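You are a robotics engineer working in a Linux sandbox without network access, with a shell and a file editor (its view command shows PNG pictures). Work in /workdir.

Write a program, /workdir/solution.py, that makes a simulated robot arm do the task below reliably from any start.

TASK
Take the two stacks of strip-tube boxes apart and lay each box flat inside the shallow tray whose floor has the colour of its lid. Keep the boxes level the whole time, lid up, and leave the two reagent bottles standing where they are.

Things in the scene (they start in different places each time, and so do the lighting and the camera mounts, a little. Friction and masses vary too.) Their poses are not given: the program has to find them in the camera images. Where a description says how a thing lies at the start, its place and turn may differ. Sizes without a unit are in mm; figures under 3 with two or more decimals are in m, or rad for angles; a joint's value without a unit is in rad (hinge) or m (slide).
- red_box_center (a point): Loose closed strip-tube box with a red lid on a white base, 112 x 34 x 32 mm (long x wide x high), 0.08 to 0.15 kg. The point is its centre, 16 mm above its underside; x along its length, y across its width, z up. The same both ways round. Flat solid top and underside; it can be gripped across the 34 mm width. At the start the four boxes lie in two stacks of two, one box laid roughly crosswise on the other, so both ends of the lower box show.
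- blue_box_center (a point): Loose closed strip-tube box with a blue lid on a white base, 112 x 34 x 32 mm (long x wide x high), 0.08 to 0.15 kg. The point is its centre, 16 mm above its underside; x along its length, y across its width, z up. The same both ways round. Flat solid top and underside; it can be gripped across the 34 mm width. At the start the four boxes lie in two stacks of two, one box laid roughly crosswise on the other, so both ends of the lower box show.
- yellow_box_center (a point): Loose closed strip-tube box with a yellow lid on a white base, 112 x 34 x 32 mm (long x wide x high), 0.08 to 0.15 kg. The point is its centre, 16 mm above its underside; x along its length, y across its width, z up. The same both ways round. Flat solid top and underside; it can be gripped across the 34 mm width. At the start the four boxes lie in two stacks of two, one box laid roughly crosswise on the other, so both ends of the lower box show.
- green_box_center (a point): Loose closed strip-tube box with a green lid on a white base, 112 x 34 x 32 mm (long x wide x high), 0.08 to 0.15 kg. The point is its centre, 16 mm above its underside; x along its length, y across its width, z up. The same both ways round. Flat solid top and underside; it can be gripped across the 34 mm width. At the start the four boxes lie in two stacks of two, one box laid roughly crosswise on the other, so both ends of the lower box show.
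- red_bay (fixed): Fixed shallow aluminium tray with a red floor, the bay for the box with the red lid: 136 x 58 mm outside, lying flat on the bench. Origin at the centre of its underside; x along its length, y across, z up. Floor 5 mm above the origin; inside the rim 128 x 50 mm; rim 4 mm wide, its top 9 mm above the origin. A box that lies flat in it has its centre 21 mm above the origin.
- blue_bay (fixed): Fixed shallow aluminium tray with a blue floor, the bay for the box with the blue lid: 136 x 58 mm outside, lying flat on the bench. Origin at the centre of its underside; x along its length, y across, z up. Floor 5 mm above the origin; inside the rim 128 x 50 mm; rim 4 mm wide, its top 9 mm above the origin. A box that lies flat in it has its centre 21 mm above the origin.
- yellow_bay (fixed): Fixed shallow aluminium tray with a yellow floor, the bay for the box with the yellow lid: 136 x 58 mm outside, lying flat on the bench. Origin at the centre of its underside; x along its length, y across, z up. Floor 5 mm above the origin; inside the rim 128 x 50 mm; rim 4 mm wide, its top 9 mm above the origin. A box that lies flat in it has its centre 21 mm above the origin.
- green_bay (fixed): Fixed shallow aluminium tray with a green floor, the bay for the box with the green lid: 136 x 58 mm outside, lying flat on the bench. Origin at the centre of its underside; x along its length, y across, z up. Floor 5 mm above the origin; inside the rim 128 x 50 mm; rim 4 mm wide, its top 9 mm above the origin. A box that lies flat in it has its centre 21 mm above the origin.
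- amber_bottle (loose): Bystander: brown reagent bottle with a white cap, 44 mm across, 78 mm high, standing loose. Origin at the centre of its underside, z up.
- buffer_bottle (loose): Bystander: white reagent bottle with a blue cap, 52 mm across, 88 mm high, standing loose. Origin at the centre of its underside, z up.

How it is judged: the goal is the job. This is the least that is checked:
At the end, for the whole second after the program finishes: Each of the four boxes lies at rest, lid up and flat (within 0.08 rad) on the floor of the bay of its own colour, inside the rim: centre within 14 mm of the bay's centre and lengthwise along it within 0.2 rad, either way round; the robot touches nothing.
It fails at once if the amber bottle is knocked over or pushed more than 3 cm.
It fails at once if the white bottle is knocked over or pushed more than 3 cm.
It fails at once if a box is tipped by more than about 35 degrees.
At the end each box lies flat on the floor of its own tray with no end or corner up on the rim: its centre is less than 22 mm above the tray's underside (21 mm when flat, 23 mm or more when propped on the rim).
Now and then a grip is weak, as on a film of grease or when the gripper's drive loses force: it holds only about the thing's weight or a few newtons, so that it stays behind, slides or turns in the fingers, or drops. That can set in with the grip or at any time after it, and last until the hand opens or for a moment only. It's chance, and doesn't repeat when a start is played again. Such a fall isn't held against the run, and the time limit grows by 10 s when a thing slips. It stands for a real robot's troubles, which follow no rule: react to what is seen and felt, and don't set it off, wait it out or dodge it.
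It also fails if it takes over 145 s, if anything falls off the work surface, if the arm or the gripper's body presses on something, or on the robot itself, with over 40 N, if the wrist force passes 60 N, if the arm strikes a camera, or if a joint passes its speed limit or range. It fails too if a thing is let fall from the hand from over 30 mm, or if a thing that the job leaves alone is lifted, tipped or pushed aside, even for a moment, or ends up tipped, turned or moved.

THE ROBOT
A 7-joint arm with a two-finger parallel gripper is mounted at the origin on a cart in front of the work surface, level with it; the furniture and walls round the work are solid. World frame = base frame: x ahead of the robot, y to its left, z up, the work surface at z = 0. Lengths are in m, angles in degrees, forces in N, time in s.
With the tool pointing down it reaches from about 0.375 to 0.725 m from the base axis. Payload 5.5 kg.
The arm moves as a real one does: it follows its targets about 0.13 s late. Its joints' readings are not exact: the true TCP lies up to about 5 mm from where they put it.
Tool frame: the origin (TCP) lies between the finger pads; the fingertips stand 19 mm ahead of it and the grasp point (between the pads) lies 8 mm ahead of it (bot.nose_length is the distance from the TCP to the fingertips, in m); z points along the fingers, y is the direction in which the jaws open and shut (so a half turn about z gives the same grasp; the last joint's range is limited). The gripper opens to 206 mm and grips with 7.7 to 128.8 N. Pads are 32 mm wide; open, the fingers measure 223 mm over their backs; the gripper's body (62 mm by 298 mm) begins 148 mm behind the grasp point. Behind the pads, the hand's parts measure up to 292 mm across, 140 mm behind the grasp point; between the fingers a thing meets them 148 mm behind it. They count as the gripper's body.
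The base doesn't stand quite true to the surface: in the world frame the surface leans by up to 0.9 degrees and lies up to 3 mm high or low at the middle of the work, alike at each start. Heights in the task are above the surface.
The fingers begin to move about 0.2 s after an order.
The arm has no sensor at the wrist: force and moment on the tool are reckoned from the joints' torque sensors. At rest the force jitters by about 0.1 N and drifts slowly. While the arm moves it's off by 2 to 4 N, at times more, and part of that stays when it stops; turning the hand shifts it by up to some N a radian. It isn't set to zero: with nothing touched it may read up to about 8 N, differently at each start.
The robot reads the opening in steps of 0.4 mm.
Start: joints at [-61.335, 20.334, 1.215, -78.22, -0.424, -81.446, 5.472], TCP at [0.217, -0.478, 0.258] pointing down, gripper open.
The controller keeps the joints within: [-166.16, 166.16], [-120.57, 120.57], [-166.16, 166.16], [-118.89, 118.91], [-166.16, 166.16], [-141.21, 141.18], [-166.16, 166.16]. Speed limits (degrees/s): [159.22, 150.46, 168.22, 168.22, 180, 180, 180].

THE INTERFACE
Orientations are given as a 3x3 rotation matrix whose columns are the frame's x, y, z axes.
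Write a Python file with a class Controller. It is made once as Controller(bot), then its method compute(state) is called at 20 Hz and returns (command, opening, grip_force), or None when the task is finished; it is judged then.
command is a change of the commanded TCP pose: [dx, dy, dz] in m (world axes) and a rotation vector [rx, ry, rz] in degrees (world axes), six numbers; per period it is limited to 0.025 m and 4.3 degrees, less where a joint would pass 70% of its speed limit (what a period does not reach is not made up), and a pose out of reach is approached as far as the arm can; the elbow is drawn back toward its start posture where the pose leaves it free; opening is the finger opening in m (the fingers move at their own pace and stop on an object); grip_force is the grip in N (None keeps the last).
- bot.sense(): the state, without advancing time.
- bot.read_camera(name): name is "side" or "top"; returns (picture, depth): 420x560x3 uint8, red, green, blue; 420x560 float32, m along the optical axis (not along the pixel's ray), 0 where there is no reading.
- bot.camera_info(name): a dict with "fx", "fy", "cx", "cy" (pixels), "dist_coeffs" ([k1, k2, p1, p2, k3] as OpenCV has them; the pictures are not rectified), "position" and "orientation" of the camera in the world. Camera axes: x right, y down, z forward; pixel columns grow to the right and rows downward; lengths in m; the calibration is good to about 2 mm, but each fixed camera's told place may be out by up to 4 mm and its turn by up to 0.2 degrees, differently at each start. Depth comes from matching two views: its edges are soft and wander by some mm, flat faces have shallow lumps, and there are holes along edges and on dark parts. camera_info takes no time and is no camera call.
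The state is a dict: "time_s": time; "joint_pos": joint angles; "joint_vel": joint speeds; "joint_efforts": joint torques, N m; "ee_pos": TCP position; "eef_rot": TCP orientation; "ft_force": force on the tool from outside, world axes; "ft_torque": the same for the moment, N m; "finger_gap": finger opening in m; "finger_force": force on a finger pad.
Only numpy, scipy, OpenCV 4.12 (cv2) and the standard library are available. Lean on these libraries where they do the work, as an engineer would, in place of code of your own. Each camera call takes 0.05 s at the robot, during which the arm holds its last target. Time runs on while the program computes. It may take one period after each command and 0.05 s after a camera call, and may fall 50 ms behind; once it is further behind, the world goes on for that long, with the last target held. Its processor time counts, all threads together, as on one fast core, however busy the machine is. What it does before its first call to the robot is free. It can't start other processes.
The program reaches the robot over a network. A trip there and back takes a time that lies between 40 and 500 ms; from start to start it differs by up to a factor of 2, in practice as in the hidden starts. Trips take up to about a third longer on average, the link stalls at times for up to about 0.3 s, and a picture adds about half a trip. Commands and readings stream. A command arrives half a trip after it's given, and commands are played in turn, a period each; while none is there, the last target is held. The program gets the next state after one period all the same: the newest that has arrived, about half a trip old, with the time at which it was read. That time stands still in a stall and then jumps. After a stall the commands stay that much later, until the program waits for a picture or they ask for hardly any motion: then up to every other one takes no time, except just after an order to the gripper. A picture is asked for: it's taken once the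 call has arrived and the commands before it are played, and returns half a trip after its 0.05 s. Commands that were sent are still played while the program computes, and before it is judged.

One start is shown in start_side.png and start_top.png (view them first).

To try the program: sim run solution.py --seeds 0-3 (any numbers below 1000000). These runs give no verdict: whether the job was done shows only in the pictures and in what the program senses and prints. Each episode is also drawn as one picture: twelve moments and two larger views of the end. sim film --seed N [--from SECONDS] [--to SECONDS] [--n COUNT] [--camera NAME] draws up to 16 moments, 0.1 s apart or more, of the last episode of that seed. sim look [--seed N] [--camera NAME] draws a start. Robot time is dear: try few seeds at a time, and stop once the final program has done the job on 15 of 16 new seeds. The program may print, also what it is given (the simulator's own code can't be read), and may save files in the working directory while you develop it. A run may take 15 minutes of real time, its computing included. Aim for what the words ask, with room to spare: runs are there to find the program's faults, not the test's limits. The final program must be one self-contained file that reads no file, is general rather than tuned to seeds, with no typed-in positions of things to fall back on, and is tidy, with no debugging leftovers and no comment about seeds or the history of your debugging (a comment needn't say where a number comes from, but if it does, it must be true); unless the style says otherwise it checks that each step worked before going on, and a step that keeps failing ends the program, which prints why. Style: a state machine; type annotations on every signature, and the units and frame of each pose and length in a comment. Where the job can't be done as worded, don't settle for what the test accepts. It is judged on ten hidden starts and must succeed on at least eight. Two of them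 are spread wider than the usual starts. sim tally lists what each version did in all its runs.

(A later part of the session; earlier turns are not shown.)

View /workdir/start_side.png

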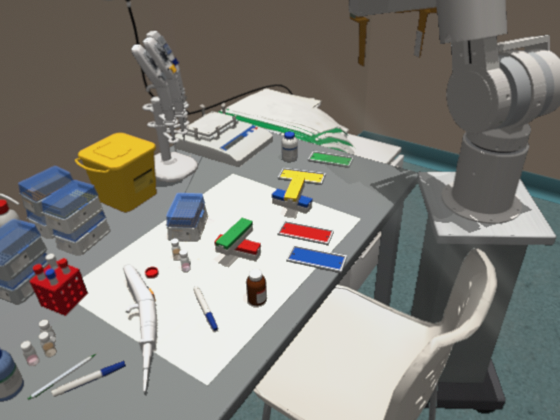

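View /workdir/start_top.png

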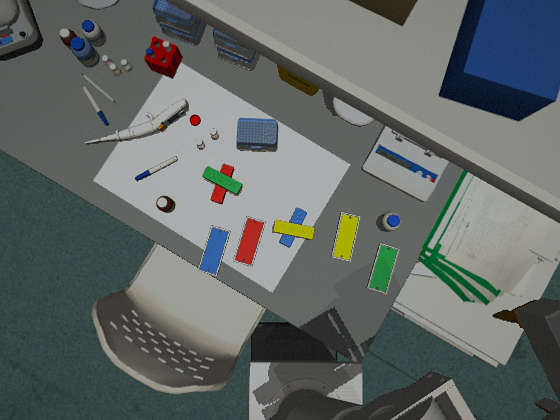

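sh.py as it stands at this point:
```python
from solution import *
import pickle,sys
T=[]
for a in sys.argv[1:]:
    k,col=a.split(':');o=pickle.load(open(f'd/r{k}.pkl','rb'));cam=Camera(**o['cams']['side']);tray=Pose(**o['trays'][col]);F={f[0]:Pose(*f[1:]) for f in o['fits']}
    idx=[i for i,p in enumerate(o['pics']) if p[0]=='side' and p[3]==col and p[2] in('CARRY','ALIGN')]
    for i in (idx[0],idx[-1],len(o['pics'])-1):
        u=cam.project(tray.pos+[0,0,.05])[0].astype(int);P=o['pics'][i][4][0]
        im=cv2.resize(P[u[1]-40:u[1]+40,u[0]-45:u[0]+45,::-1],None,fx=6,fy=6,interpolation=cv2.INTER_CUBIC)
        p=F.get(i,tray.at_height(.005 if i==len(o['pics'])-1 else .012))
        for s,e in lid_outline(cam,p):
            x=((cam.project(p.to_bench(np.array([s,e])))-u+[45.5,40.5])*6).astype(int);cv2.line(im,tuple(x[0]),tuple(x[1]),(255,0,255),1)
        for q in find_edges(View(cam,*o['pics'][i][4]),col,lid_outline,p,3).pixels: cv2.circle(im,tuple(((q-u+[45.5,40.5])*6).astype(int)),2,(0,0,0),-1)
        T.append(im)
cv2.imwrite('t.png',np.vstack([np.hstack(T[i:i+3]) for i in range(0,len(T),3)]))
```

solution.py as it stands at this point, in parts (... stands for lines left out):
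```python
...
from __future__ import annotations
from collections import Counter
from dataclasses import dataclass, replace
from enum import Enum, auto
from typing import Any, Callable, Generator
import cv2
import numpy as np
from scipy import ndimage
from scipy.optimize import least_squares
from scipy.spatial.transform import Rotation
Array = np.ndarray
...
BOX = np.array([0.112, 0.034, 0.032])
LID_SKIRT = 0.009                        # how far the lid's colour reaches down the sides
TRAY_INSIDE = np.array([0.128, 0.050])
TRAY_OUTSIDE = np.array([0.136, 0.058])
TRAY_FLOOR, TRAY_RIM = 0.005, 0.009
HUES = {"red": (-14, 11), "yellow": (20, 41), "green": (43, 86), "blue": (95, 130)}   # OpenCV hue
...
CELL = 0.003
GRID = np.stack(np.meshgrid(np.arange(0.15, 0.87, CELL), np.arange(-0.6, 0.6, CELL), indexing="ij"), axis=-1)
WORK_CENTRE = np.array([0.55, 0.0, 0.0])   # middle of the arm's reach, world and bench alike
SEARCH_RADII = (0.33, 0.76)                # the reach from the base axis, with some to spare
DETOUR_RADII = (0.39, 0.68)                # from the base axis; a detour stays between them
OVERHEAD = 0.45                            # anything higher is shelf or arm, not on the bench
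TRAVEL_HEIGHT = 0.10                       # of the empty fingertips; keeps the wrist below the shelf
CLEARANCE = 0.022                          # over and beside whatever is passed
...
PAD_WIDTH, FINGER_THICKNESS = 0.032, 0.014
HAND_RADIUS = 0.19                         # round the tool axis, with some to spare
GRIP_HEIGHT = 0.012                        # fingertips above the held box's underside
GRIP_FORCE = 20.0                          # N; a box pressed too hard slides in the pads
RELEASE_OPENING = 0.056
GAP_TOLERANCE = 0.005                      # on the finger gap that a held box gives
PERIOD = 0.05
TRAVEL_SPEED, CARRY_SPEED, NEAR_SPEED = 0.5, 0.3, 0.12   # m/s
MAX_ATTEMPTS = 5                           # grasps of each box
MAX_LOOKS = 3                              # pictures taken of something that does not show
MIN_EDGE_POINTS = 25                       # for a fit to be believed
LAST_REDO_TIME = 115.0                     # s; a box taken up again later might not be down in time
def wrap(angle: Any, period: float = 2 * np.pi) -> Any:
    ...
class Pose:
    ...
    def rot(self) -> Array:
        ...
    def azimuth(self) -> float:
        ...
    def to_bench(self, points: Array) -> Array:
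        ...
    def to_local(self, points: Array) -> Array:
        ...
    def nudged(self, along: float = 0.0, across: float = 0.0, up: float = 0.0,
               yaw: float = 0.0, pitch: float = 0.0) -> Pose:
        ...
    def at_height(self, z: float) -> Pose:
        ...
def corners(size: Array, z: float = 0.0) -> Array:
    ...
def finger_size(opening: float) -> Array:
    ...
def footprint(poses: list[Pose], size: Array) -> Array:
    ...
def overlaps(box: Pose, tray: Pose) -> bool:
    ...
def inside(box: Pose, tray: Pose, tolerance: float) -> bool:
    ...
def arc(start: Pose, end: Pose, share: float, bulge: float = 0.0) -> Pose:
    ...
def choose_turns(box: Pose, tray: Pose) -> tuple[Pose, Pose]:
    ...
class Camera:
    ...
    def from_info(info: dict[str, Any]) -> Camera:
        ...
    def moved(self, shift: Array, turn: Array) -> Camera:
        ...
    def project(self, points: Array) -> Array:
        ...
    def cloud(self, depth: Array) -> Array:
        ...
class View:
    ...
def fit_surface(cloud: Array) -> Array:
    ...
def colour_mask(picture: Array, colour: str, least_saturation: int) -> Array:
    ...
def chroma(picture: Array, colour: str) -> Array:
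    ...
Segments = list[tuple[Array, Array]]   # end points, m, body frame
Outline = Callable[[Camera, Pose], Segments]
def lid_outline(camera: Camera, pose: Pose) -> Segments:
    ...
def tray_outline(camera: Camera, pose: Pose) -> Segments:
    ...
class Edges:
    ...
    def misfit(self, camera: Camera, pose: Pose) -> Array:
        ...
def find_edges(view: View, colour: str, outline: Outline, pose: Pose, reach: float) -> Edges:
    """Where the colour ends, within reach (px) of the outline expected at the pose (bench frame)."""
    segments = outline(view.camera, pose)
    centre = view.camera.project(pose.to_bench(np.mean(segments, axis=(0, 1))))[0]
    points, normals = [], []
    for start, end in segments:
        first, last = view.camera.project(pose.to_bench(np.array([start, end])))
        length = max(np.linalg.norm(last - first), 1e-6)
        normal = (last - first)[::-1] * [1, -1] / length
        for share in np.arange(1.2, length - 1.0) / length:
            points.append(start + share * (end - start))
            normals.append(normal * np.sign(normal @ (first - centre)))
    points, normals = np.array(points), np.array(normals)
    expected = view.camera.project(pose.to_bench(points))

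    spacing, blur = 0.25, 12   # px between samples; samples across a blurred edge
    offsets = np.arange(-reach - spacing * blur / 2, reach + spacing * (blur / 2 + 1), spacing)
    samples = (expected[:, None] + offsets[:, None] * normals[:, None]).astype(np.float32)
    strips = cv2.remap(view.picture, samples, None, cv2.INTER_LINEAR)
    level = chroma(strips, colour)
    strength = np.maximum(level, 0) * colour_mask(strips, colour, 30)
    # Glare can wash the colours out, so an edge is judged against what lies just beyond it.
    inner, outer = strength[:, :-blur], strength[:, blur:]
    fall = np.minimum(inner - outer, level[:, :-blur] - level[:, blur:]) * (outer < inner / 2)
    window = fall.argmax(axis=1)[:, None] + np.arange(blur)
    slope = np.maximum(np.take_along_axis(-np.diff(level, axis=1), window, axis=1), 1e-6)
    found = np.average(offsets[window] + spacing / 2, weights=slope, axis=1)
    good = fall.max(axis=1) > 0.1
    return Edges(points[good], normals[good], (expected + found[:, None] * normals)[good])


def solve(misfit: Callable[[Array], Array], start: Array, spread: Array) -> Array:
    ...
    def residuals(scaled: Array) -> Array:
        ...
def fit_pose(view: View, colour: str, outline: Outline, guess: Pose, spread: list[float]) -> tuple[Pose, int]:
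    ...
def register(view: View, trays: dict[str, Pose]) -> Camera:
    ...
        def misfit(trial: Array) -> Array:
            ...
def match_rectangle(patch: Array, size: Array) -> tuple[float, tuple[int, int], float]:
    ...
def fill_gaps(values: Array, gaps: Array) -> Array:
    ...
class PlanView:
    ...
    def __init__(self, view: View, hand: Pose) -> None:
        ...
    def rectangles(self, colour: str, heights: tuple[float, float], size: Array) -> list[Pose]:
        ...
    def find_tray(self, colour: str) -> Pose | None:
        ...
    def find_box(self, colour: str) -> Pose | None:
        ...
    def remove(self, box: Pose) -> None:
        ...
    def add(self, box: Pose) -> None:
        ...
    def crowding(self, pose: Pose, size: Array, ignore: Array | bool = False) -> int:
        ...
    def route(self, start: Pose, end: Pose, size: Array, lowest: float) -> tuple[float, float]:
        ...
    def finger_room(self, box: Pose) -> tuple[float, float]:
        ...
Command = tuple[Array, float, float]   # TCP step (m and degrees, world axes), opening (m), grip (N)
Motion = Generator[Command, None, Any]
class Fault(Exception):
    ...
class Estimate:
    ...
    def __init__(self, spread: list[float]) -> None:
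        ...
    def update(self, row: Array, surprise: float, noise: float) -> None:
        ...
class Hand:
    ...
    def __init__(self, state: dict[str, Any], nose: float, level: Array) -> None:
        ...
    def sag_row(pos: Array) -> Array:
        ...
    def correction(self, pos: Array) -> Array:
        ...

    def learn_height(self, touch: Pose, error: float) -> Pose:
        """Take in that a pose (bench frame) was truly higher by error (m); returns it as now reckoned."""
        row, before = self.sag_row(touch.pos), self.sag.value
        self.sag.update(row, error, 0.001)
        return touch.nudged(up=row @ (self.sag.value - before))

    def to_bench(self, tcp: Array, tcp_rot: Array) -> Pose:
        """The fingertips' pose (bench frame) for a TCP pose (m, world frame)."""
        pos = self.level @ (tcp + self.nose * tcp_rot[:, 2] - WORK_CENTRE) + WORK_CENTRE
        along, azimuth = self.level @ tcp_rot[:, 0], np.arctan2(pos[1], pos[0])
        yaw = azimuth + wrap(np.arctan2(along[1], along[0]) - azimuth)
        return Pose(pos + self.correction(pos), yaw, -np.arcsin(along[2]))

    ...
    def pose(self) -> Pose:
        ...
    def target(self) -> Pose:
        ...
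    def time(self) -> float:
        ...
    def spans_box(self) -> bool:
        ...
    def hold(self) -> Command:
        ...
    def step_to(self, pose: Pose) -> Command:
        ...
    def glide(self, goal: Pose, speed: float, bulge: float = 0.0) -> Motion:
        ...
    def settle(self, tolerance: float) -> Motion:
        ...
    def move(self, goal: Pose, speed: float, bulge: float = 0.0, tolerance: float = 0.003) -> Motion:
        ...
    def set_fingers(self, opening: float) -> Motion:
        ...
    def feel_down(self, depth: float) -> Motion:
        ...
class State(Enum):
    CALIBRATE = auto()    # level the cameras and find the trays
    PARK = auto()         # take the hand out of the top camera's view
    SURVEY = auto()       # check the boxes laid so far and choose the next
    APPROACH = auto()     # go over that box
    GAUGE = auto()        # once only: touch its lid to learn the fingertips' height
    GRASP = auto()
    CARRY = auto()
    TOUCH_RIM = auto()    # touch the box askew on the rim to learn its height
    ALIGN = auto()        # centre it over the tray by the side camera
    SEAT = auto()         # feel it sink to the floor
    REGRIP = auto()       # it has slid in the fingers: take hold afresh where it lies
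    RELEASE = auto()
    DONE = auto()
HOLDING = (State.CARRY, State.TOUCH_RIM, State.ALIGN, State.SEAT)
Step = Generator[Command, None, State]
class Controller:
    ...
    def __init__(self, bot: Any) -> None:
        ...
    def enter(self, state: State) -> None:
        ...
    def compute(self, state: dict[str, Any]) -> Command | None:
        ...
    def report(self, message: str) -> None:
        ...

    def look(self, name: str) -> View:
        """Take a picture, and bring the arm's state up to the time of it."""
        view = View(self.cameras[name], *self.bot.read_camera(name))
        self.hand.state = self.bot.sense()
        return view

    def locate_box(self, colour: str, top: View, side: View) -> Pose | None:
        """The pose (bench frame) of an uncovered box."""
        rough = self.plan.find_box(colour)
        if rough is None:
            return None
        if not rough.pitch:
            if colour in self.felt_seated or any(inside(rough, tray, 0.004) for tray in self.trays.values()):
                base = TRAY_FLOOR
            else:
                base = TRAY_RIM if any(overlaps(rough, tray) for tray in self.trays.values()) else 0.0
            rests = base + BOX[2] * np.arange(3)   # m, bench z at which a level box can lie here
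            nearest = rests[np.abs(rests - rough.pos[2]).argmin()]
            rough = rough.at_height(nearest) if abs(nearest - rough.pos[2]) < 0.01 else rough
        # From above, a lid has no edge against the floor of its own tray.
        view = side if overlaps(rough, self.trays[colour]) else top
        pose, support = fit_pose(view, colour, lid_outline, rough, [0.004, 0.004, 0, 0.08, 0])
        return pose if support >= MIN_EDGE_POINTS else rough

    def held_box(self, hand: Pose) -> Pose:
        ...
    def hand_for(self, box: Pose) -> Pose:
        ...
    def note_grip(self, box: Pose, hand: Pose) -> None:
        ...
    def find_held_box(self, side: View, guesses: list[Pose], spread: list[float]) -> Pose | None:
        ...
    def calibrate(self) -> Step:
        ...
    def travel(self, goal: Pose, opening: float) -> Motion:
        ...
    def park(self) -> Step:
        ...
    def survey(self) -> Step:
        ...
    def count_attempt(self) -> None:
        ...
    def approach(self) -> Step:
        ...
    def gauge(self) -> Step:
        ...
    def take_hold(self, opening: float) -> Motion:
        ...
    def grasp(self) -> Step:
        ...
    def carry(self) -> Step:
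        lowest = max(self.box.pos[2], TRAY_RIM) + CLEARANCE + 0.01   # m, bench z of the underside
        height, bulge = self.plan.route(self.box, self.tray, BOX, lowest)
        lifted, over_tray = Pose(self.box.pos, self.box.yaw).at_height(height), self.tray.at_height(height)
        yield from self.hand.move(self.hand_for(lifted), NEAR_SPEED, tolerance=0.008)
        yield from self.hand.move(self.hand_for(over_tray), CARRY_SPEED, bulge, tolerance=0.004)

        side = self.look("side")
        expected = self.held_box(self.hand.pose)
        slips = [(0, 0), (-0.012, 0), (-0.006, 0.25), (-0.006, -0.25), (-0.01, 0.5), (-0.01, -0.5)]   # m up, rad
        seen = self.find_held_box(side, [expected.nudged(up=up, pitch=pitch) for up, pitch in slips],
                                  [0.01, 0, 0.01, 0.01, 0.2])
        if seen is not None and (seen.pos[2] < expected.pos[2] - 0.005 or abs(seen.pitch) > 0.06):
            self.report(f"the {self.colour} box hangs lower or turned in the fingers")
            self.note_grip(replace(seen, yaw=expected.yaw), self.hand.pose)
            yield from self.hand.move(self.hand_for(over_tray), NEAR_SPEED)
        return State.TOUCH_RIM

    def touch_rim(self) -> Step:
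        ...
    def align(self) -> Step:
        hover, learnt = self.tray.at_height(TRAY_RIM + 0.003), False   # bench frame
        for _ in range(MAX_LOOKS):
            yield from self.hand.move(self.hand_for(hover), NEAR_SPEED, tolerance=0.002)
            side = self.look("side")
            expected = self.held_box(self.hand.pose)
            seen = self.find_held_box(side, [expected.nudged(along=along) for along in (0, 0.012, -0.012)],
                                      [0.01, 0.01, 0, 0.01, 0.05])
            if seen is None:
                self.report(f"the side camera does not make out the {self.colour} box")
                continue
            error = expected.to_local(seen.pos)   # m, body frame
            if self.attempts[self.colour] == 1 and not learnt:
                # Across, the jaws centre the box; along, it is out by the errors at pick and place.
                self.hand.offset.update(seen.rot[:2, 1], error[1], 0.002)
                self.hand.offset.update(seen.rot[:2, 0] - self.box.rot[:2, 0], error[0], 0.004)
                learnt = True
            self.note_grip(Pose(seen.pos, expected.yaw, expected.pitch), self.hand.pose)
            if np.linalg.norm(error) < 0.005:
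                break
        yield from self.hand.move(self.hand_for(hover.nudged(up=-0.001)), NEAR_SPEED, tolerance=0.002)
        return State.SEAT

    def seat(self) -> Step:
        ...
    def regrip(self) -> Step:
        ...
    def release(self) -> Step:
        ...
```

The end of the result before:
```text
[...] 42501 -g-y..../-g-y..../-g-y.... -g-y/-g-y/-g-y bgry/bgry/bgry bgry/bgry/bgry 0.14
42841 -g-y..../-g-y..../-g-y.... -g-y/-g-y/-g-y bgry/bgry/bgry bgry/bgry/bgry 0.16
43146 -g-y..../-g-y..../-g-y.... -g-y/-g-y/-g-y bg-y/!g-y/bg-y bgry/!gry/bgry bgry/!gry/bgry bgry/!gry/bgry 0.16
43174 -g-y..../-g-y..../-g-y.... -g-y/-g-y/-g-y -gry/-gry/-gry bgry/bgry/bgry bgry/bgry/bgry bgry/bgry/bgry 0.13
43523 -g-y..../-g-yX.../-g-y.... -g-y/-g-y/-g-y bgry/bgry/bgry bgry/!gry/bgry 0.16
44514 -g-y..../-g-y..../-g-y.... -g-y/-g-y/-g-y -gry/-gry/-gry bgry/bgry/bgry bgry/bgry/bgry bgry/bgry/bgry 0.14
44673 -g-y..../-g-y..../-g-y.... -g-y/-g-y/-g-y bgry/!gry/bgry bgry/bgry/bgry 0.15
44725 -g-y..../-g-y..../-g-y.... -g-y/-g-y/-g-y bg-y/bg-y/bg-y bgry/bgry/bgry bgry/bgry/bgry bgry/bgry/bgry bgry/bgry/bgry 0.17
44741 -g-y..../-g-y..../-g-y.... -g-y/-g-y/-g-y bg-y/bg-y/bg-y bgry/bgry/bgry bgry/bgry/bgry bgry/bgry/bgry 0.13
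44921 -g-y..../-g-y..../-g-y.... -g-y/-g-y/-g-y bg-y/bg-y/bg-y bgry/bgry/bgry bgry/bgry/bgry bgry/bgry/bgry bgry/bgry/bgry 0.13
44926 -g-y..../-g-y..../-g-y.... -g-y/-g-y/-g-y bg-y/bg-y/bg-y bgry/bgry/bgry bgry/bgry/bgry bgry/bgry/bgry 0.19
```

```bash
cd /workdir; cp solution.py old.py; python3 - <<'E'
s=open('solution.py').read()
s=s.replace('''    slope = np.maximum(np.take_along_axis(-np.diff(level, axis=1), window, axis=1), 1e-6)''','''    # Unscaled by brightness, the lean is in proportion to how much of a pixel is coloured.
    # That fails only on the lid's skirt, which is darker than the top beside it.
    on_skirt = np.isclose(points[:, 2], BOX[2] - LID_SKIRT)
    cover = np.where(on_skirt[:, None], level, level * (strips.max(axis=-1) + 10.0))
    slope = np.maximum(np.take_along_axis(-np.diff(cover, axis=1), window, axis=1), 1e-6)''')
open('solution.py','w').write(s)
E
sed -i '/^# plan view/,$d' off.py; python3 off.py
python3 - <<'E'
from solution import *
import pickle
T=[]
for k,c in(('42178','green'),('42178','blue'),('44514','blue'),('44741','red')):
    o=pickle.load(open(f'd/r{k}.pkl','rb'));cam=Camera(**o['cams']['top']);t=Pose(**o['trays'][c]);u=cam.project(t.pos)[0].astype(int)
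    im=cv2.resize(o['pics'][-2][4][0][u[1]-30:u[1]+30,u[0]-18:u[0]+18,::-1],None,fx=11,fy=11,interpolation=cv2.INTER_CUBIC)
    for q in cam.project(t.at_height(.005).to_bench(corners(BOX,.032))):cv2.circle(im,tuple(((q-u+[18.5,30.5])*11).astype(int)),4,(255,0,255),-1)
    T.append(im)
cv2.imwrite('t.png',np.hstack(T))
E
```

View /workdir/t.png

```text
old d/r42178.pkl blue [0.9 2.8] 58 82 [-0.1 -3.8]
old d/r42178.pkl green [-1.3  5.1] 57 77 [ 0.8 -5.4]
old d/r42279.pkl yellow [-0.5  2.1] 59 78 [ 1.5 -0.9]
old d/r44725.pkl green [-1.9  2.3] 49 76 [ 0.8 -1.5]
old [-0.2  0.1] [0.8 1.2] 49 68.08928571428571
solution d/r42178.pkl blue [0.6 2.3] 58 82 [ 0.  -3.6]
solution d/r42178.pkl green [-1.3  4.7] 57 77 [ 0.8 -5.5]
solution d/r44725.pkl green [-1.9  2. ] 49 75 [ 0.7 -1.6]
solution [-0.2 -0. ] [0.7 1.1] 49 68.17857142857143
```

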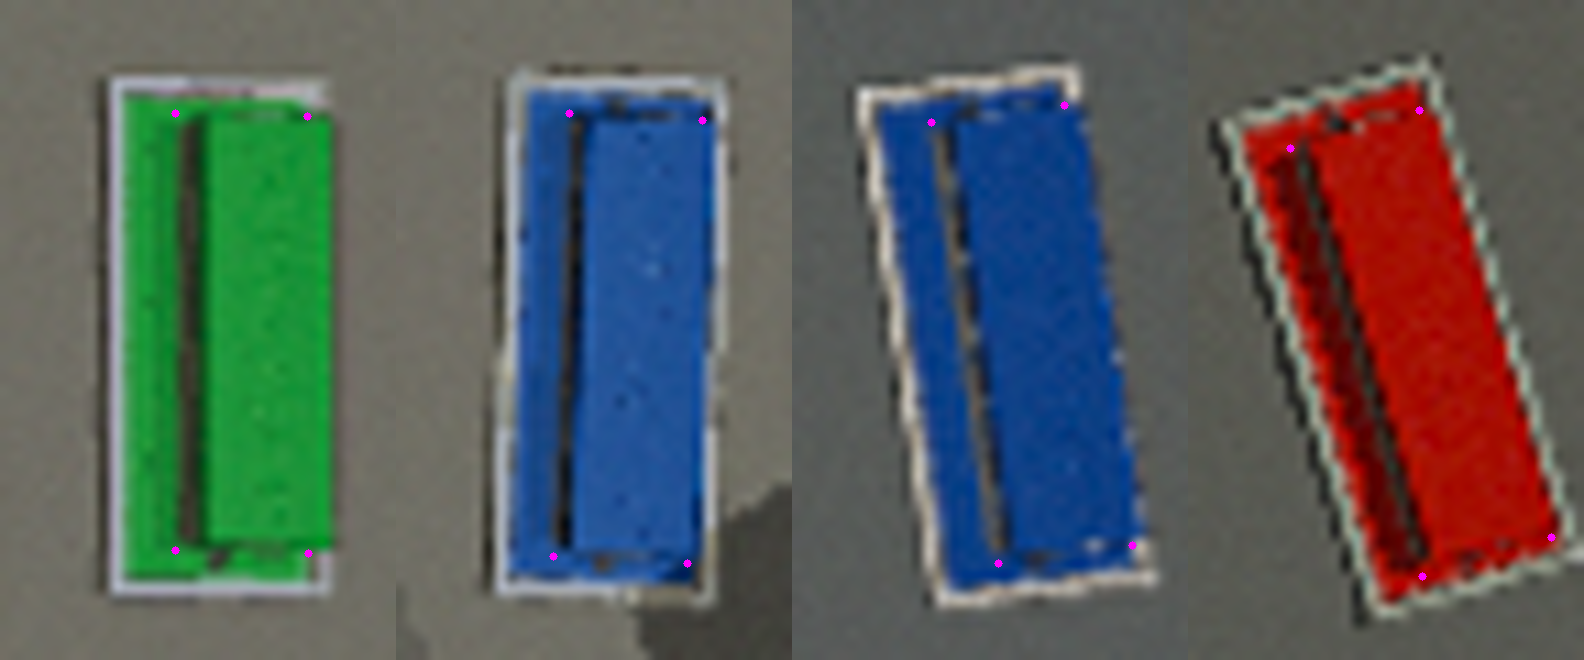

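```bash
cd /workdir; python3 - <<'E'
from solution import *
import pickle
np.set_printoptions(precision=1,suppress=True,linewidth=200)
o=pickle.load(open('d/r42178.pkl','rb'));print([(p[1],p[2]) for p in o['pics'] if p[3]=='green'])
for k,(n,st,tcp,op) in enumerate(o['log']):
    if 37<st['time_s']<45 and k%2==0:print(n,round(st['time_s'],2),tcp*1e3,st['ee_pos']*1e3,st['ft_force'],round(st['finger_gap']*1e3,1),round(st['finger_force'],1))
cam=Camera(**o['cams']['side']);T={c:Pose(**v) for c,v in o['trays'].items()}
for p in o['pics']:
    if p[0]=='side':
        r=[fit_pose(View(cam,*p[4]),c,tray_outline,T[c],[.01,.01,0,.1,0]) for c in ('blue','green','red')]
        print(p[1],p[2],[((q.pos-T[c].pos)[:2]*1e3,n) for (q,n),c in zip(r,('blue','green','red'))])
E
```

```text
[(35.2, 'CARRY'), (40.6167, 'ALIGN'), (46.6333, 'SURVEY'), (46.8667, 'SURVEY')]
TOUCH_RIM 37.06 [ 487.4 -204.8   42.1] [ 488.2 -205.4   43.8] [ 2.1 -1.   2. ] 34.1 20.0
TOUCH_RIM 37.17 [ 487.4 -204.8   41.6] [ 487.8 -205.3   43.3] [ 2.6 -1.1  1.7] 34.1 20.0
TOUCH_RIM 37.27 [ 487.4 -204.8   41.2] [ 487.4 -205.1   42.8] [ 2.7 -1.2  0.9] 34.1 20.0
TOUCH_RIM 37.37 [ 487.4 -204.8   40.7] [ 487.2 -205.1   42.4] [ 2.1 -1.   0.5] 34.1 20.0
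TOUCH_RIM 37.47 [ 487.4 -204.8   40.3] [ 487.2 -205.1   42. ] [ 2.9 -1.7  0.5] 34.1 20.0
TOUCH_RIM 37.57 [ 487.4 -204.8   39.8] [ 487.2 -205.1   41.5] [ 2.2 -1.7  1. ] 34.1 20.0
TOUCH_RIM 37.67 [ 487.4 -204.8   39.4] [ 487.3 -205.1   41.1] [ 1.7 -1.2  0.5] 34.1 20.0
TOUCH_RIM 37.77 [ 487.4 -204.8   38.9] [ 487.4 -205.1   40.6] [ 0.8 -0.5  1. ] 34.1 20.0
TOUCH_RIM 37.87 [ 487.4 -204.8   38.5] [ 487.4 -205.1   40.2] [ 0.6 -0.4  1. ] 34.1 20.0
TOUCH_RIM 37.97 [ 487.4 -204.8   38.1] [ 487.5 -205.2   39.8] [ 1.1 -0.7  0.7] 34.1 20.0
TOUCH_RIM 38.07 [ 487.4 -204.8   37.7] [ 487.6 -205.2   39.4] [ 2.  -0.2  1.3] 34.1 20.0
TOUCH_RIM 38.17 [ 487.4 -204.8   37.3] [ 487.7 -205.2   39. ] [ 1.9 -0.6  1.4] 34.1 20.0
TOUCH_RIM 38.26 [ 487.5 -204.8   37. ] [ 487.8 -205.3   38.7] [ 2.1 -0.4  1.5] 34.1 20.0
TOUCH_RIM 38.37 [ 487.5 -204.8   36.6] [ 487.9 -205.3   38.3] [2.  0.1 1.6] 34.1 20.0
TOUCH_RIM 38.47 [ 487.5 -204.8   36.2] [ 488.  -205.3   37.9] [ 2.3 -0.5  1.6] 34.1 20.0
TOUCH_RIM 38.57 [ 487.5 -204.8   35.8] [ 488.  -205.3   37.6] [ 2.3 -0.9  1.1] 34.1 20.0
TOUCH_RIM 38.67 [ 487.5 -204.8   35.5] [ 488.1 -205.3   37.2] [ 2.9 -0.3  1.5] 34.1 20.0
TOUCH_RIM 38.77 [ 487.5 -204.8   35. ] [ 487.7 -205.2   36.7] [ 2.7 -0.2  0.8] 34.1 20.0
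TOUCH_RIM 38.86 [ 487.5 -204.8   34.6] [ 487.5 -205.2   36.3] [2.  0.  1.9] 34.1 20.0
TOUCH_RIM 38.97 [ 487.5 -204.8   34.2] [ 487.6 -205.2   35.9] [ 2.3 -0.   1.6] 34.1 20.0
TOUCH_RIM 39.07 [ 487.5 -204.8   33.8] [ 487.7 -205.2   35.5] [2.4 0.2 2.4] 34.1 20.0
TOUCH_RIM 39.17 [ 487.5 -204.8   33.4] [ 487.6 -205.2   35.1] [2.3 0.4 1.8] 34.1 20.0
TOUCH_RIM 39.27 [ 487.5 -204.8   32.9] [ 487.6 -205.2   34.6] [2.2 0.4 4.3] 34.1 20.0
TOUCH_RIM 39.37 [ 487.5 -204.8   35.9] [ 487.6 -205.3   34.4] [0.8 1.  9.2] 34.1 20.0
TOUCH_RIM 39.47 [ 487.4 -204.8   37.7] [ 487.6 -205.3   34.3] [-0.6  2.9 22.7] 34.1 20.0
ALIGN 39.57 [ 487.4 -204.8   38.4] [ 487.6 -205.3   34.3] [-0.2  3.2 24.9] 34.1 20.0
ALIGN 39.67 [ 487.4 -204.8   38.2] [ 487.6 -205.3   34.3] [ 2.4  1.4 18.9] 34.1 20.0
ALIGN 39.77 [ 487.4 -204.8   38. ] [ 487.6 -205.3   34.3] [ 4.4  0.2 15. ] 34.1 20.0
ALIGN 39.8 [ 487.4 -204.8   37.7] [ 487.4 -205.2   34.3] [ 3.9 -1.6 14.2] 34.1 20.0
ALIGN 39.96 [ 487.4 -204.8   37.5] [ 487.5 -204.5   34.8] [ 2.5 -0.7  1.4] 34.1 20.0
ALIGN 40.06 [ 487.4 -204.8   37.4] [ 488.4 -203.7   35.1] [ 3.6 -0.6  0.3] 34.1 20.0
ALIGN 40.17 [ 487.4 -204.8   37.4] [ 488.3 -203.8   36. ] [ 3.6 -0.9  1.4] 34.1 20.0
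ALIGN 40.27 [ 487.4 -204.8   37.4] [ 487.7 -203.9   36.3] [ 4.  -0.5 -0.2] 34.1 20.0
ALIGN 40.37 [ 487.4 -204.8   37.4] [ 486.9 -203.4   36. ] [ 2.3 -0.4  0.7] 34.1 20.0
ALIGN 40.47 [ 487.4 -204.8   37.4] [ 486.4 -203.2   35.8] [3.3 0.5 0.7] 34.1 20.0
ALIGN 40.57 [ 487.4 -204.8   37.4] [ 486.5 -203.6   36. ] [4.  0.4 1.4] 34.1 20.0
ALIGN 41.03 [ 487.4 -205.9   36.6] [ 486.2 -207.5   37.6] [2.3 0.1 0.4] 34.1 20.0
ALIGN 41.13 [ 487.3 -206.3   36.4] [ 487.3 -206.7   37.9] [2.1 0.4 1.6] 34.1 20.0
ALIGN 41.23 [ 487.3 -206.3   36.4] [ 487.8 -205.9   37.9] [2.2 0.6 0.7] 34.1 20.0
SEAT 41.33 [ 487.3 -206.3   36.4] [ 488.  -206.3   38.2] [ 2.9  0.1 -0.8] 34.1 20.0
SEAT 41.43 [ 487.3 -206.3   36.4] [ 488.3 -207.2   38.7] [ 2.  -0.3 -0.8] 34.1 20.0
SEAT 41.53 [ 487.3 -206.3   36.4] [ 488.5 -207.4   39. ] [ 2.7  0.1 -0.4] 34.1 20.0
SEAT 41.63 [ 487.3 -206.3   36.4] [ 488.4 -207.1   38.5] [2.5 0.4 0.1] 34.1 20.0
SEAT 41.73 [ 487.3 -206.3   36.1] [ 488.  -206.8   37.7] [2.  0.6 0.7] 34.1 20.0
SEAT 41.83 [ 487.4 -206.3   35.7] [ 487.8 -206.7   37.1] [2.4 0.7 0.6] 34.1 20.0
SEAT 41.93 [ 487.4 -206.3   35.2] [ 487.7 -206.8   36.9] [2.3 0.6 0.5] 34.1 20.0
SEAT 42.03 [ 487.4 -206.3   35. ] [ 487.6 -206.7   36.7] [2.9 0.2 0.8] 34.1 20.0
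SEAT 42.13 [ 487.4 -206.3   34.6] [ 487.2 -206.6   36.2] [ 2.7 -0.   1.3] 34.1 20.0
SEAT 42.23 [ 487.4 -206.3   34.1] [ 486.7 -206.5   35.7] [ 2.5 -0.   1.9] 34.1 20.0
SEAT 42.33 [ 487.4 -206.3   33.7] [ 486.4 -206.4   35.3] [ 2.6 -0.9  1.1] 34.1 20.0
SEAT 42.43 [ 487.4 -206.3   33.3] [ 486.2 -206.3   35. ] [ 3.2 -0.9  1.2] 34.1 20.0
SEAT 42.53 [ 487.4 -206.3   32.9] [ 486.1 -206.3   34.6] [ 3.6 -0.8  1.2] 34.1 20.0
SEAT 42.63 [ 487.4 -206.3   32.5] [ 486.7 -206.5   34.1] [ 3.7 -0.9  1.2] 34.1 20.0
SEAT 42.73 [ 487.4 -206.3   32.1] [ 487.  -206.5   33.7] [ 4.  -0.3  1.3] 34.1 20.0
SEAT 42.83 [ 487.4 -206.3   31.7] [ 487.2 -206.6   33.4] [3.  0.8 2.1] 34.1 20.0
SEAT 42.92 [ 487.4 -206.3   31.3] [ 487.3 -206.6   33. ] [3.5 0.7 0.9] 34.1 20.0
SEAT 43.04 [ 487.4 -206.3   30.8] [ 487.4 -206.7   32.5] [3.4 0.  1.3] 34.1 20.0
SEAT 43.13 [ 487.4 -206.3   30.4] [ 487.4 -206.7   32.1] [ 3.3 -0.8  1.5] 34.1 20.0
SEAT 43.23 [ 487.4 -206.3   30. ] [ 487.5 -206.7   31.7] [ 3.6 -0.4  1.7] 34.1 20.0
SEAT 43.33 [ 487.4 -206.3   29.6] [ 487.5 -206.7   31.3] [ 3.6 -0.4  1.2] 34.1 20.0
SEAT 43.43 [ 487.4 -206.3   29.2] [ 487.5 -206.7   30.9] [ 3.3 -0.5  1.3] 34.1 20.0
SEAT 43.54 [ 487.4 -206.3   32. ] [ 487.5 -206.7   30.5] [ 1.5  1.2 14.4] 34.1 20.0
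RELEASE 43.63 [ 487.4 -206.3   32. ] [ 487.6 -206.8   30.5] [ 1.   1.6 13.5] 34.1 20.0
RELEASE 43.73 [ 487.4 -206.3   32. ] [ 487.6 -206.8   30.5] [-0.1  1.5 15.2] 34.1 20.0
RELEASE 43.83 [ 487.4 -206.3   32. ] [ 488.1 -207.    30.7] [ 3.  -0.2  1.8] 34.1 20.0
RELEASE 43.93 [ 487.4 -206.3   32. ] [ 488.8 -207.1   31.1] [ 2.9 -0.6  3.1] 34.9 0.0
RELEASE 44.03 [ 487.4 -206.3   32. ] [ 489.  -207.2   31.3] [ 2.9 -0.2  3. ] 51.0 0.0
PARK 44.12 [ 487.3 -206.3   36.5] [ 488.3 -207.    31.3] [3.1 1.1 2.6] 55.3 0.0
PARK 44.23 [ 487.3 -206.4   48.2] [ 487.7 -206.8   31.4] [2.9 0.8 2.2] 56.1 0.0
PARK 44.33 [ 487.2 -206.4   64.1] [ 487.1 -206.6   31.6] [4.  0.8 1.7] 56.1 0.0
PARK 44.43 [ 487.1 -206.4   81.5] [ 485.4 -206.    35.1] [ 3.6 -0.3 -0.5] 56.1 0.0
PARK 44.53 [ 487.  -206.4   97.4] [ 485.2 -205.8   46.1] [ 3.4  0.3 -0.3] 56.1 0.0
PARK 44.63 [ 486.9 -206.4  109. ] [ 486.8 -206.    62.9] [3.6 0.3 2.5] 56.1 0.0
PARK 44.73 [ 486.9 -206.4  113.6] [ 488.  -205.9   80.9] [4.1 0.2 2.3] 56.1 0.0
PARK 44.83 [ 485.  -210.8  113.5] [ 488.8 -205.8   97.3] [2.5 1.  2.4] 56.1 0.0
PARK 44.93 [ 479.6 -223.1  113.4] [ 489.6 -205.7  109.5] [ 2.2 -1.8  4.1] 56.1 0.0
0.1917 CALIBRATE [(array([-0.5,  0.1]), 96), (array([0. , 0.2]), 89), (array([0.3, 0.2]), 114)]
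2.4917 SURVEY [(array([-0.5,  0.1]), 96), (array([-0.1,  0.1]), 89), (array([0.3, 0.2]), 114)]
16.0917 CARRY [(array([0.9, 1.2]), 38), (array([-0.9, -0.5]), 34), (array([-0.4,  0.1]), 92)]
21.5417 ALIGN [(array([0.9, 1.2]), 32), (array([-0.8, -1.1]), 47), (array([-0.4,  0.2]), 100)]
22.7083 ALIGN [(array([0.8, 0.6]), 33), (array([-0.9, -1.3]), 46), (array([0.2, 0.2]), 104)]
35.2 CARRY [(array([-0.3,  0.6]), 93), (array([ 0.1, -0.2]), 89), (array([0.3, 0.2]), 114)]
40.6167 ALIGN [(array([-0.4,  0.9]), 96), (array([-0.5, -0.3]), 54), (array([0.3, 0.2]), 114)]
46.8667 SURVEY [(array([-0.5,  0.1]), 96), (array([0.3, 2.5]), 54), (array([0.3, 0.2]), 114)]
55.5917 CARRY [(array([-0.5,  0.1]), 96), (array([0.5, 3.4]), 30), (array([0.4, 0.4]), 114)]
62.1583 ALIGN [(array([-0.5,  0. ]), 96), (array([0.4, 3.6]), 30), (array([0.6, 0.1]), 70)]
63.3833 ALIGN [(array([-0.5,  0.1]), 96), (array([0.4, 3.5]), 27), (array([ 0.2, -0.2]), 72)]
76.2 SURVEY [(array([-0.5,  0.1]), 96), (array([0.3, 2.6]), 54), (array([0. , 1.2]), 71)]
86.3833 CARRY [(array([ 0.2, -0.4]), 95), (array([0.5, 2.6]), 49), (array([0.1, 1.2]), 71)]
91.175 ALIGN [(array([ 0.1, -0.9]), 56), (array([0., 3.]), 39), (array([0.1, 1.2]), 71)]
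97.875 SURVEY [(array([0.1, 3. ]), 57), (array([0.3, 2.5]), 50), (array([0. , 1.2]), 71)]
```

```bash
cd /workdir; cp old.py solution.py; python3 - <<'E'
s=open('solution.py').read()
def R(a,b):
    global s
    assert s.count(a)==1,a
    s=s.replace(a,b)
def between(a,b,new):
    global s
    i=s.index(a);j=s.index(b,i) if b else len(s)
    s=s[:i]+new+s[j:]
between('        """Take a picture, and bring','    def locate_box','''        return View(self.cameras[name], *self.bot.read_camera(name))

    def look_at_hand(self, drift: float) -> tuple[View, Pose]:
        """A side view and the fingertips' pose in it (bench frame); retaken if they crept over drift (m)."""
        for _ in range(MAX_LOOKS):
            before = self.hand.pose
            side = self.look("side")
            self.hand.state = self.bot.sense()
            if np.linalg.norm(self.hand.pose.pos - before.pos) < drift:
                break
        return side, arc(before, self.hand.pose, 0.5)

''')
R('''        side = self.look("side")
        expected = self.held_box(self.hand.pose)
        slips''','''        side, hand = self.look_at_hand(0.005)
        expected = self.held_box(hand)
        slips''')
R("self.note_grip(replace(seen, yaw=expected.yaw), self.hand.pose)","self.note_grip(replace(seen, yaw=expected.yaw), hand)")
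R('''            side = self.look("side")
            expected = self.held_box(self.hand.pose)
''','''            side, hand = self.look_at_hand(0.0015)
            expected = self.held_box(hand)
''')
between("            if self.attempts[self.colour] == 1 and not learnt:","            if np.linalg.norm(error)",'''            if self.attempts[self.colour] == 1 and not learnt:
                hand, learnt = self.hand.learn_offset(hand, self.box, error), True
            self.note_grip(Pose(seen.pos, expected.yaw, expected.pitch), hand)
''')
R('''    def to_bench(self, tcp''','''    def learn_offset(self, hand: Pose, pick: Pose, error: Array) -> Pose:
        """Take in that a box taken at pick is out by error (m, body frame); returns hand as now reckoned.

        Both poses are in the bench frame. Across, the jaws centre the box, so the error is the
        hand's; along, it is the hand's error here less that at the pick.
        """
        before = self.offset.value
        rows = (hand.rot[:2, 0] - pick.rot[:2, 0], hand.rot[:2, 1])
        for row, measured, noise in zip(rows, error, (0.004, 0.002)):
            self.offset.update(row, measured - row @ (self.offset.value - before), noise)
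        return replace(hand, pos=hand.pos + np.append(self.offset.value - before, 0.0))

    def to_bench(self, tcp''')
open('solution.py','w').write(s)
E
cat solution.py hook.py > dev.py; sim run dev.py --seeds 14-19 | grep -v '     box'
```

```text
seed 14: ran (90.21 s, 1.15 s of it while the program computed)
  peaks (forces smoothed over 0.04 s; joint_speed as a share of its limit): {'wrist_N': 28.42, 'joint_speed': 0.46}
  printed:
      2.0 s: fetching the yellow box
         touch GAUGE 61.8 in 3.2
         seen CARRY [ 3.1  0.  -1. ] pitch 0.03 n 59 z 0.089
         touch TOUCH_RIM 6.0 in 2.7
         seen ALIGN [4.1 8.  0. ] pitch 0.001 n 58 z 0.011
         seen ALIGN [-0.5  1.5  0. ] pitch 0.012 n 58 z 0.013
         touch SEAT 5.1 in 2.1
     25.0 s: fetching the green box
         seen CARRY [-0.4 -0.   1.3] pitch -0.032 n 81 z 0.067
         touch TOUCH_RIM None in 4.3
     38.2 s: the green box was not felt on the rim
         touch TOUCH_RIM 6.8 in 2.6
         seen ALIGN [-1.9  3.   0. ] pitch -0.005 n 79 z 0.012
         touch SEAT 5.1 in 2.3
         intray yellow [ 1.6 -1.3  5. ] -0.05 0.0
         intray green [0.4 0.4 5. ] -0.002 0.0
     52.2 s: fetching the red box
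         seen CARRY [-0.7 -0.   0.8] pitch 0.002 n 66 z 0.042
         touch TOUCH_RIM 8.4 in 2.1
         seen ALIGN [-0.3  0.9  0. ] pitch 0.002 n 66 z 0.013
         touch SEAT 4.9 in 2.5
     68.8 s: fetching the blue box
         seen CARRY [-0.5  0.  -0.4] pitch 0.016 n 70 z 0.041
         touch TOUCH_RIM 7.7 in 2.2
         seen ALIGN [0.3 3.2 0. ] pitch -0.002 n 72 z 0.012
         touch SEAT 5.1 in 2.4
         intray red [-0.4 -0.4  5. ] 0.012 0.0
         intray yellow [ 1.2 -1.3  5. ] -0.04 0.0
         intray green [0.7 0.4 5. ] -0.002 0.0
         intray blue [-0.5 -1.7  5. ] 0.009 0.0
     88.1 s: all four boxes are seated in their trays
    dump 42304
seed 15: ran (96.69 s, 1.32 s of it while the program computed)
  peaks (forces smoothed over 0.04 s; joint_speed as a share of its limit): {'wrist_N': 36.84, 'joint_speed': 0.38}
  printed:
      2.2 s: fetching the yellow box
         touch GAUGE 61.5 in 5.8
         seen CARRY [-1.  -0.  -3.1] pitch 0.011 n 81 z 0.067
         touch TOUCH_RIM 7.0 in 2.8
         seen ALIGN [ 0.5  6.8 -0. ] pitch -0.016 n 77 z 0.011
         seen ALIGN [-0.1  0.7 -0. ] pitch -0.012 n 77 z 0.012
         touch SEAT 5.0 in 3.0
     29.3 s: fetching the green box
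         seen CARRY [1.6 0.  0.4] pitch -0.019 n 79 z 0.064
         touch TOUCH_RIM 8.0 in 2.6
         seen ALIGN [ 1.2  1.3 -0. ] pitch -0.027 n 78 z 0.012
         touch SEAT 5.1 in 2.9
         intray yellow [ 0.  -0.2  5. ] -0.008 0.0
         intray green [ 0.  -0.5  5. ] -0.003 0.0
     48.7 s: fetching the red box
         seen CARRY [1.2 0.  1.1] pitch -0.002 n 68 z 0.059
         touch TOUCH_RIM 8.3 in 2.2
         seen ALIGN [ 1.1  0.2 -0. ] pitch 0.004 n 69 z 0.013
         touch SEAT 5.1 in 2.0
     66.7 s: fetching the blue box
         lowforce 71.2 CARRY 15.748237073421478 0.034103999999999995
         seen CARRY [1. 0. 3.] pitch -0.001 n 61 z 0.044
         touch TOUCH_RIM None in 4.8
     80.1 s: the blue box was not felt on the rim
         touch TOUCH_RIM 9.0 in 2.2
         seen ALIGN [ 0.5  0.  -0. ] pitch 0.001 n 58 z 0.013
         touch SEAT 5.0 in 2.6
         intray red [ 1.1 -0.8  5. ] -0.002 0.0
         intray yellow [ 0.2 -0.3  5. ] -0.006 0.0
         intray green [ 0.2 -0.5  5. ] -0.002 0.0
         intray blue [ 0.5 -1.5  5. ] -0.006 0.0
     94.5 s: all four boxes are seated in their trays
    dump 42542
seed 16: ran (77.94 s, 1.24 s of it while the program computed)
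  peaks (forces smoothed over 0.04 s; joint_speed as a share of its limit): {'wrist_N': 29.32, 'joint_speed': 0.57}
  printed:
      2.0 s: fetching the yellow box
         touch GAUGE 61.2 in 3.2
         seen CARRY [ 2.7 -0.   1.8] pitch -0.035 n 62 z 0.066
         touch TOUCH_RIM 7.2 in 2.5
         seen ALIGN [ 2.6 -0.7  0. ] pitch 0.003 n 60 z 0.013
         touch SEAT 5.0 in 2.3
     23.5 s: fetching the green box
         seen CARRY [3.5 0.  0.8] pitch -0.02 n 56 z 0.065
         touch TOUCH_RIM 7.9 in 2.2
         seen ALIGN [ 2.2  1.4 -0. ] pitch -0.01 n 58 z 0.012
         touch SEAT 5.1 in 2.0
         intray yellow [ 0.8 -0.5  5. ] 0.003 0.0
         intray green [ 1.4 -1.6  5. ] -0.007 0.0
     41.9 s: fetching the red box
         seen CARRY [-0.5 -0.  -1.1] pitch -0.013 n 75 z 0.041
         touch TOUCH_RIM 9.3 in 1.9
         seen ALIGN [-1.1  2.1  0. ] pitch 0.003 n 73 z 0.013
         touch SEAT 5.1 in 1.9
     57.9 s: fetching the blue box
         seen CARRY [ 0.9 -0.  -1.2] pitch -0.015 n 79 z 0.04
         touch TOUCH_RIM 8.3 in 2.0
         seen ALIGN [0.3 2.7 0. ] pitch -0.005 n 78 z 0.012
         touch SEAT 5.1 in 2.4
         intray red [ 0.6 -1.   5. ] 0.018 0.0
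         intray yellow [ 0.6 -0.5  5. ] -0.0 0.0
         intray green [ 1.4 -1.6  5. ] -0.007 0.0
         intray blue [ 0.1 -0.8  5. ] 0.002 0.0
     75.9 s: all four boxes are seated in their trays
    dump 42170
seed 17: ran (90.85 s, 1.19 s of it while the program computed)
  peaks (forces smoothed over 0.04 s; joint_speed as a share of its limit): {'wrist_N': 32.73, 'joint_speed': 0.47}
  printed:
      2.0 s: fetching the yellow box
         touch GAUGE 61.6 in 4.6
         seen CARRY [ 4.3 -0.  -0.8] pitch -0.018 n 60 z 0.088
         touch TOUCH_RIM 6.7 in 2.6
         seen ALIGN [4.7 4.2 0. ] pitch -0.012 n 59 z 0.012
         seen ALIGN [ 1.   1.6 -0. ] pitch -0.029 n 60 z 0.012
         touch SEAT 5.1 in 2.1
     27.7 s: fetching the green box
         seen CARRY [1.7 0.  0.3] pitch -0.023 n 60 z 0.065
         touch TOUCH_RIM None in 4.1
     40.1 s: the green box was not felt on the rim
         touch TOUCH_RIM 6.7 in 2.6
         seen ALIGN [ 0.8  1.6 -0. ] pitch 0.007 n 60 z 0.011
         touch SEAT 5.1 in 2.8
         intray yellow [-1.2 -2.4  5. ] -0.011 0.0
         intray green [ 0.7 -1.7  5. ] -0.009 0.0
     53.2 s: fetching the red box
         seen CARRY [-1.   0.  -0.9] pitch -0.022 n 85 z 0.041
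         touch TOUCH_RIM 8.3 in 2.1
         seen ALIGN [-2.2  2.7  0. ] pitch 0.002 n 83 z 0.012
         touch SEAT 4.9 in 2.4
     71.0 s: fetching the blue box
         seen CARRY [ 0.3 -0.   0.6] pitch -0.012 n 76 z 0.042
         touch TOUCH_RIM 7.8 in 2.1
         seen ALIGN [-0.2  1.6  0. ] pitch -0.012 n 74 z 0.013
         touch SEAT 5.1 in 1.8
         intray red [0.8 0.1 5. ] 0.008 0.0
         intray yellow [-1.2 -2.4  5. ] -0.01 0.0
         intray green [ 0.7 -1.7  5. ] -0.008 0.0
         intray blue [0.5 0.1 5. ] -0.007 0.0
     88.8 s: all four boxes are seated in their trays
    dump 44483
seed 18: ran (97.49 s, 1.22 s of it while the program computed)
  peaks (forces smoothed over 0.04 s; joint_speed as a share of its limit): {'wrist_N': 24.67, 'joint_speed': 0.42}
  printed:
      1.9 s: fetching the yellow box
         touch GAUGE 60.6 in 4.1
         seen CARRY [12.  -0.  -4.5] pitch -0.006 n 74 z 0.059
         touch TOUCH_RIM None in 3.4
     21.2 s: the yellow box was not felt on the rim
         touch TOUCH_RIM None in 3.7
     27.7 s: the yellow box was not felt on the rim
         touch TOUCH_RIM 6.9 in 2.3
         seen ALIGN [12.9 10.8 -0. ] pitch -0.05 n 72 z 0.011
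         seen ALIGN [ 0.6 -0.2  0. ] pitch -0.051 n 73 z 0.012
         touch SEAT 6.7 in 2.2
     37.8 s: fetching the green box
         seen CARRY [12.7  0.  -6.3] pitch -0.019 n 64 z 0.059
     44.7 s: the green box hangs lower or turned in the fingers
         touch TOUCH_RIM 2.3 in 3.6
         seen ALIGN [-2.2 10.5  0. ] pitch -0.008 n 65 z 0.013
         seen ALIGN [-0.2  0.2 -0. ] pitch -0.002 n 65 z 0.012
         touch SEAT 5.8 in 1.8
         intray yellow [-0.6 -2.1  5. ] 0.001 0.0
         intray green [ 1.3 -2.8  5. ] -0.0 0.0
     57.6 s: fetching the red box
         seen CARRY [ 4.1  0.  -0.8] pitch -0.006 n 63 z 0.065
         touch TOUCH_RIM 8.9 in 1.8
         seen ALIGN [ 4.6  2.4 -0. ] pitch -0.02 n 63 z 0.013
         seen ALIGN [ 0.3 -0.2  0. ] pitch -0.017 n 62 z 0.012
         touch SEAT 5.2 in 2.2
     75.4 s: fetching the blue box
         seen CARRY [-0.8  0.   4.4] pitch -0.027 n 86 z 0.06
         touch TOUCH_RIM 7.3 in 2.5
         seen ALIGN [-2.2 -2.2 -0. ] pitch 0.024 n 77 z 0.012
         touch SEAT 5.8 in 1.8
         intray red [-0.4 -3.   5. ] 0.001 0.0
         intray yellow [-0.6 -2.1  5. ] -0.001 0.0
         intray green [ 1.3 -2.8  5. ] 0.0 0.0
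         intray blue [ 1.6 -1.1  5. ] -0.004 0.0
     95.5 s: all four boxes are seated in their trays
    dump 41677
seed 19: ran (105.0 s, 1.43 s of it while the program computed)
  peaks (forces smoothed over 0.04 s; joint_speed as a share of its limit): {'wrist_N': 33.65, 'joint_speed': 0.41}
  printed:
      2.0 s: fetching the yellow box
         touch GAUGE 61.2 in 3.3
         seen CARRY [-4.3  0.  -6.9] pitch -0.004 n 83 z 0.057
     16.1 s: the yellow box hangs lower or turned in the fingers
         touch TOUCH_RIM None in 4.0
     21.8 s: the yellow box was not felt on the rim
         touch TOUCH_RIM None in 4.1
     28.3 s: the yellow box was not felt on the rim
         lowforce 31.1 TOUCH_RIM 8.416386991739273 0.034103999999999995
         touch TOUCH_RIM 12.9 in 0.9
         seen ALIGN [ 2.6 10.8 -0. ] pitch -0.066 n 78 z 0.013
         seen ALIGN [ 0.3  0.1 -0. ] pitch -0.059 n 81 z 0.012
         touch SEAT 8.5 in 1.5
     36.3 s: the yellow box was not felt on the floor of its tray
         touch TOUCH_RIM 10.9 in 1.9
         seen ALIGN [-1.3 -0.1  0. ] pitch 0.001 n 81 z 0.013
         touch SEAT 5.1 in 1.9
     45.9 s: fetching the green box
         seen CARRY [11.8 -0.  -4. ] pitch -0.01 n 66 z 0.061
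         touch TOUCH_RIM 7.7 in 2.3
         seen ALIGN [13.8  8.6 -0. ] pitch -0.023 n 64 z 0.013
         seen ALIGN [0.4 0.2 0. ] pitch -0.014 n 64 z 0.012
         touch SEAT 5.8 in 2.7
         intray yellow [ 1.1 -0.2  5. ] -0.003 0.0
         intray green [-0.7 -1.1  5. ] 0.012 0.0
     65.7 s: fetching the red box
         seen CARRY [ 3.5  0.  -0. ] pitch 0.007 n 58 z 0.042
         touch TOUCH_RIM 7.9 in 2.4
         seen ALIGN [2.6 2.2 0. ] pitch 0.014 n 58 z 0.012
         touch SEAT 5.1 in 2.7
     83.8 s: fetching the blue box
         seen CARRY [ 2.1 -0.   0.4] pitch 0.01 n 70 z 0.042
         touch TOUCH_RIM 8.1 in 2.0
         seen ALIGN [ 1.9  2.1 -0. ] pitch -0.005 n 72 z 0.013
         touch SEAT 5.1 in 2.5
         intray red [ 1.5 -1.3  5. ] -0.003 0.0
         intray yellow [ 1.  -0.1  5. ] -0.004 0.0
         intray green [-0.9 -1.   5. ] 0.019 0.0
         intray blue [ 0.4 -0.9  5. ] -0.004 0.0
    102.9 s: all four boxes are seated in their trays
    dump 42682
seed 14 drawn, picture: /workdir/pics/film_28_14.png
seed 15 drawn, picture: /workdir/pics/film_28_15.png
seed 16 drawn, picture: /workdir/pics/film_28_16.png
seed 17 drawn, picture: /workdir/pics/film_28_17.png
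seed 18 drawn, picture: /workdir/pics/film_28_18.png
seed 19 drawn, picture: /workdir/pics/film_28_19.png
6 run
```

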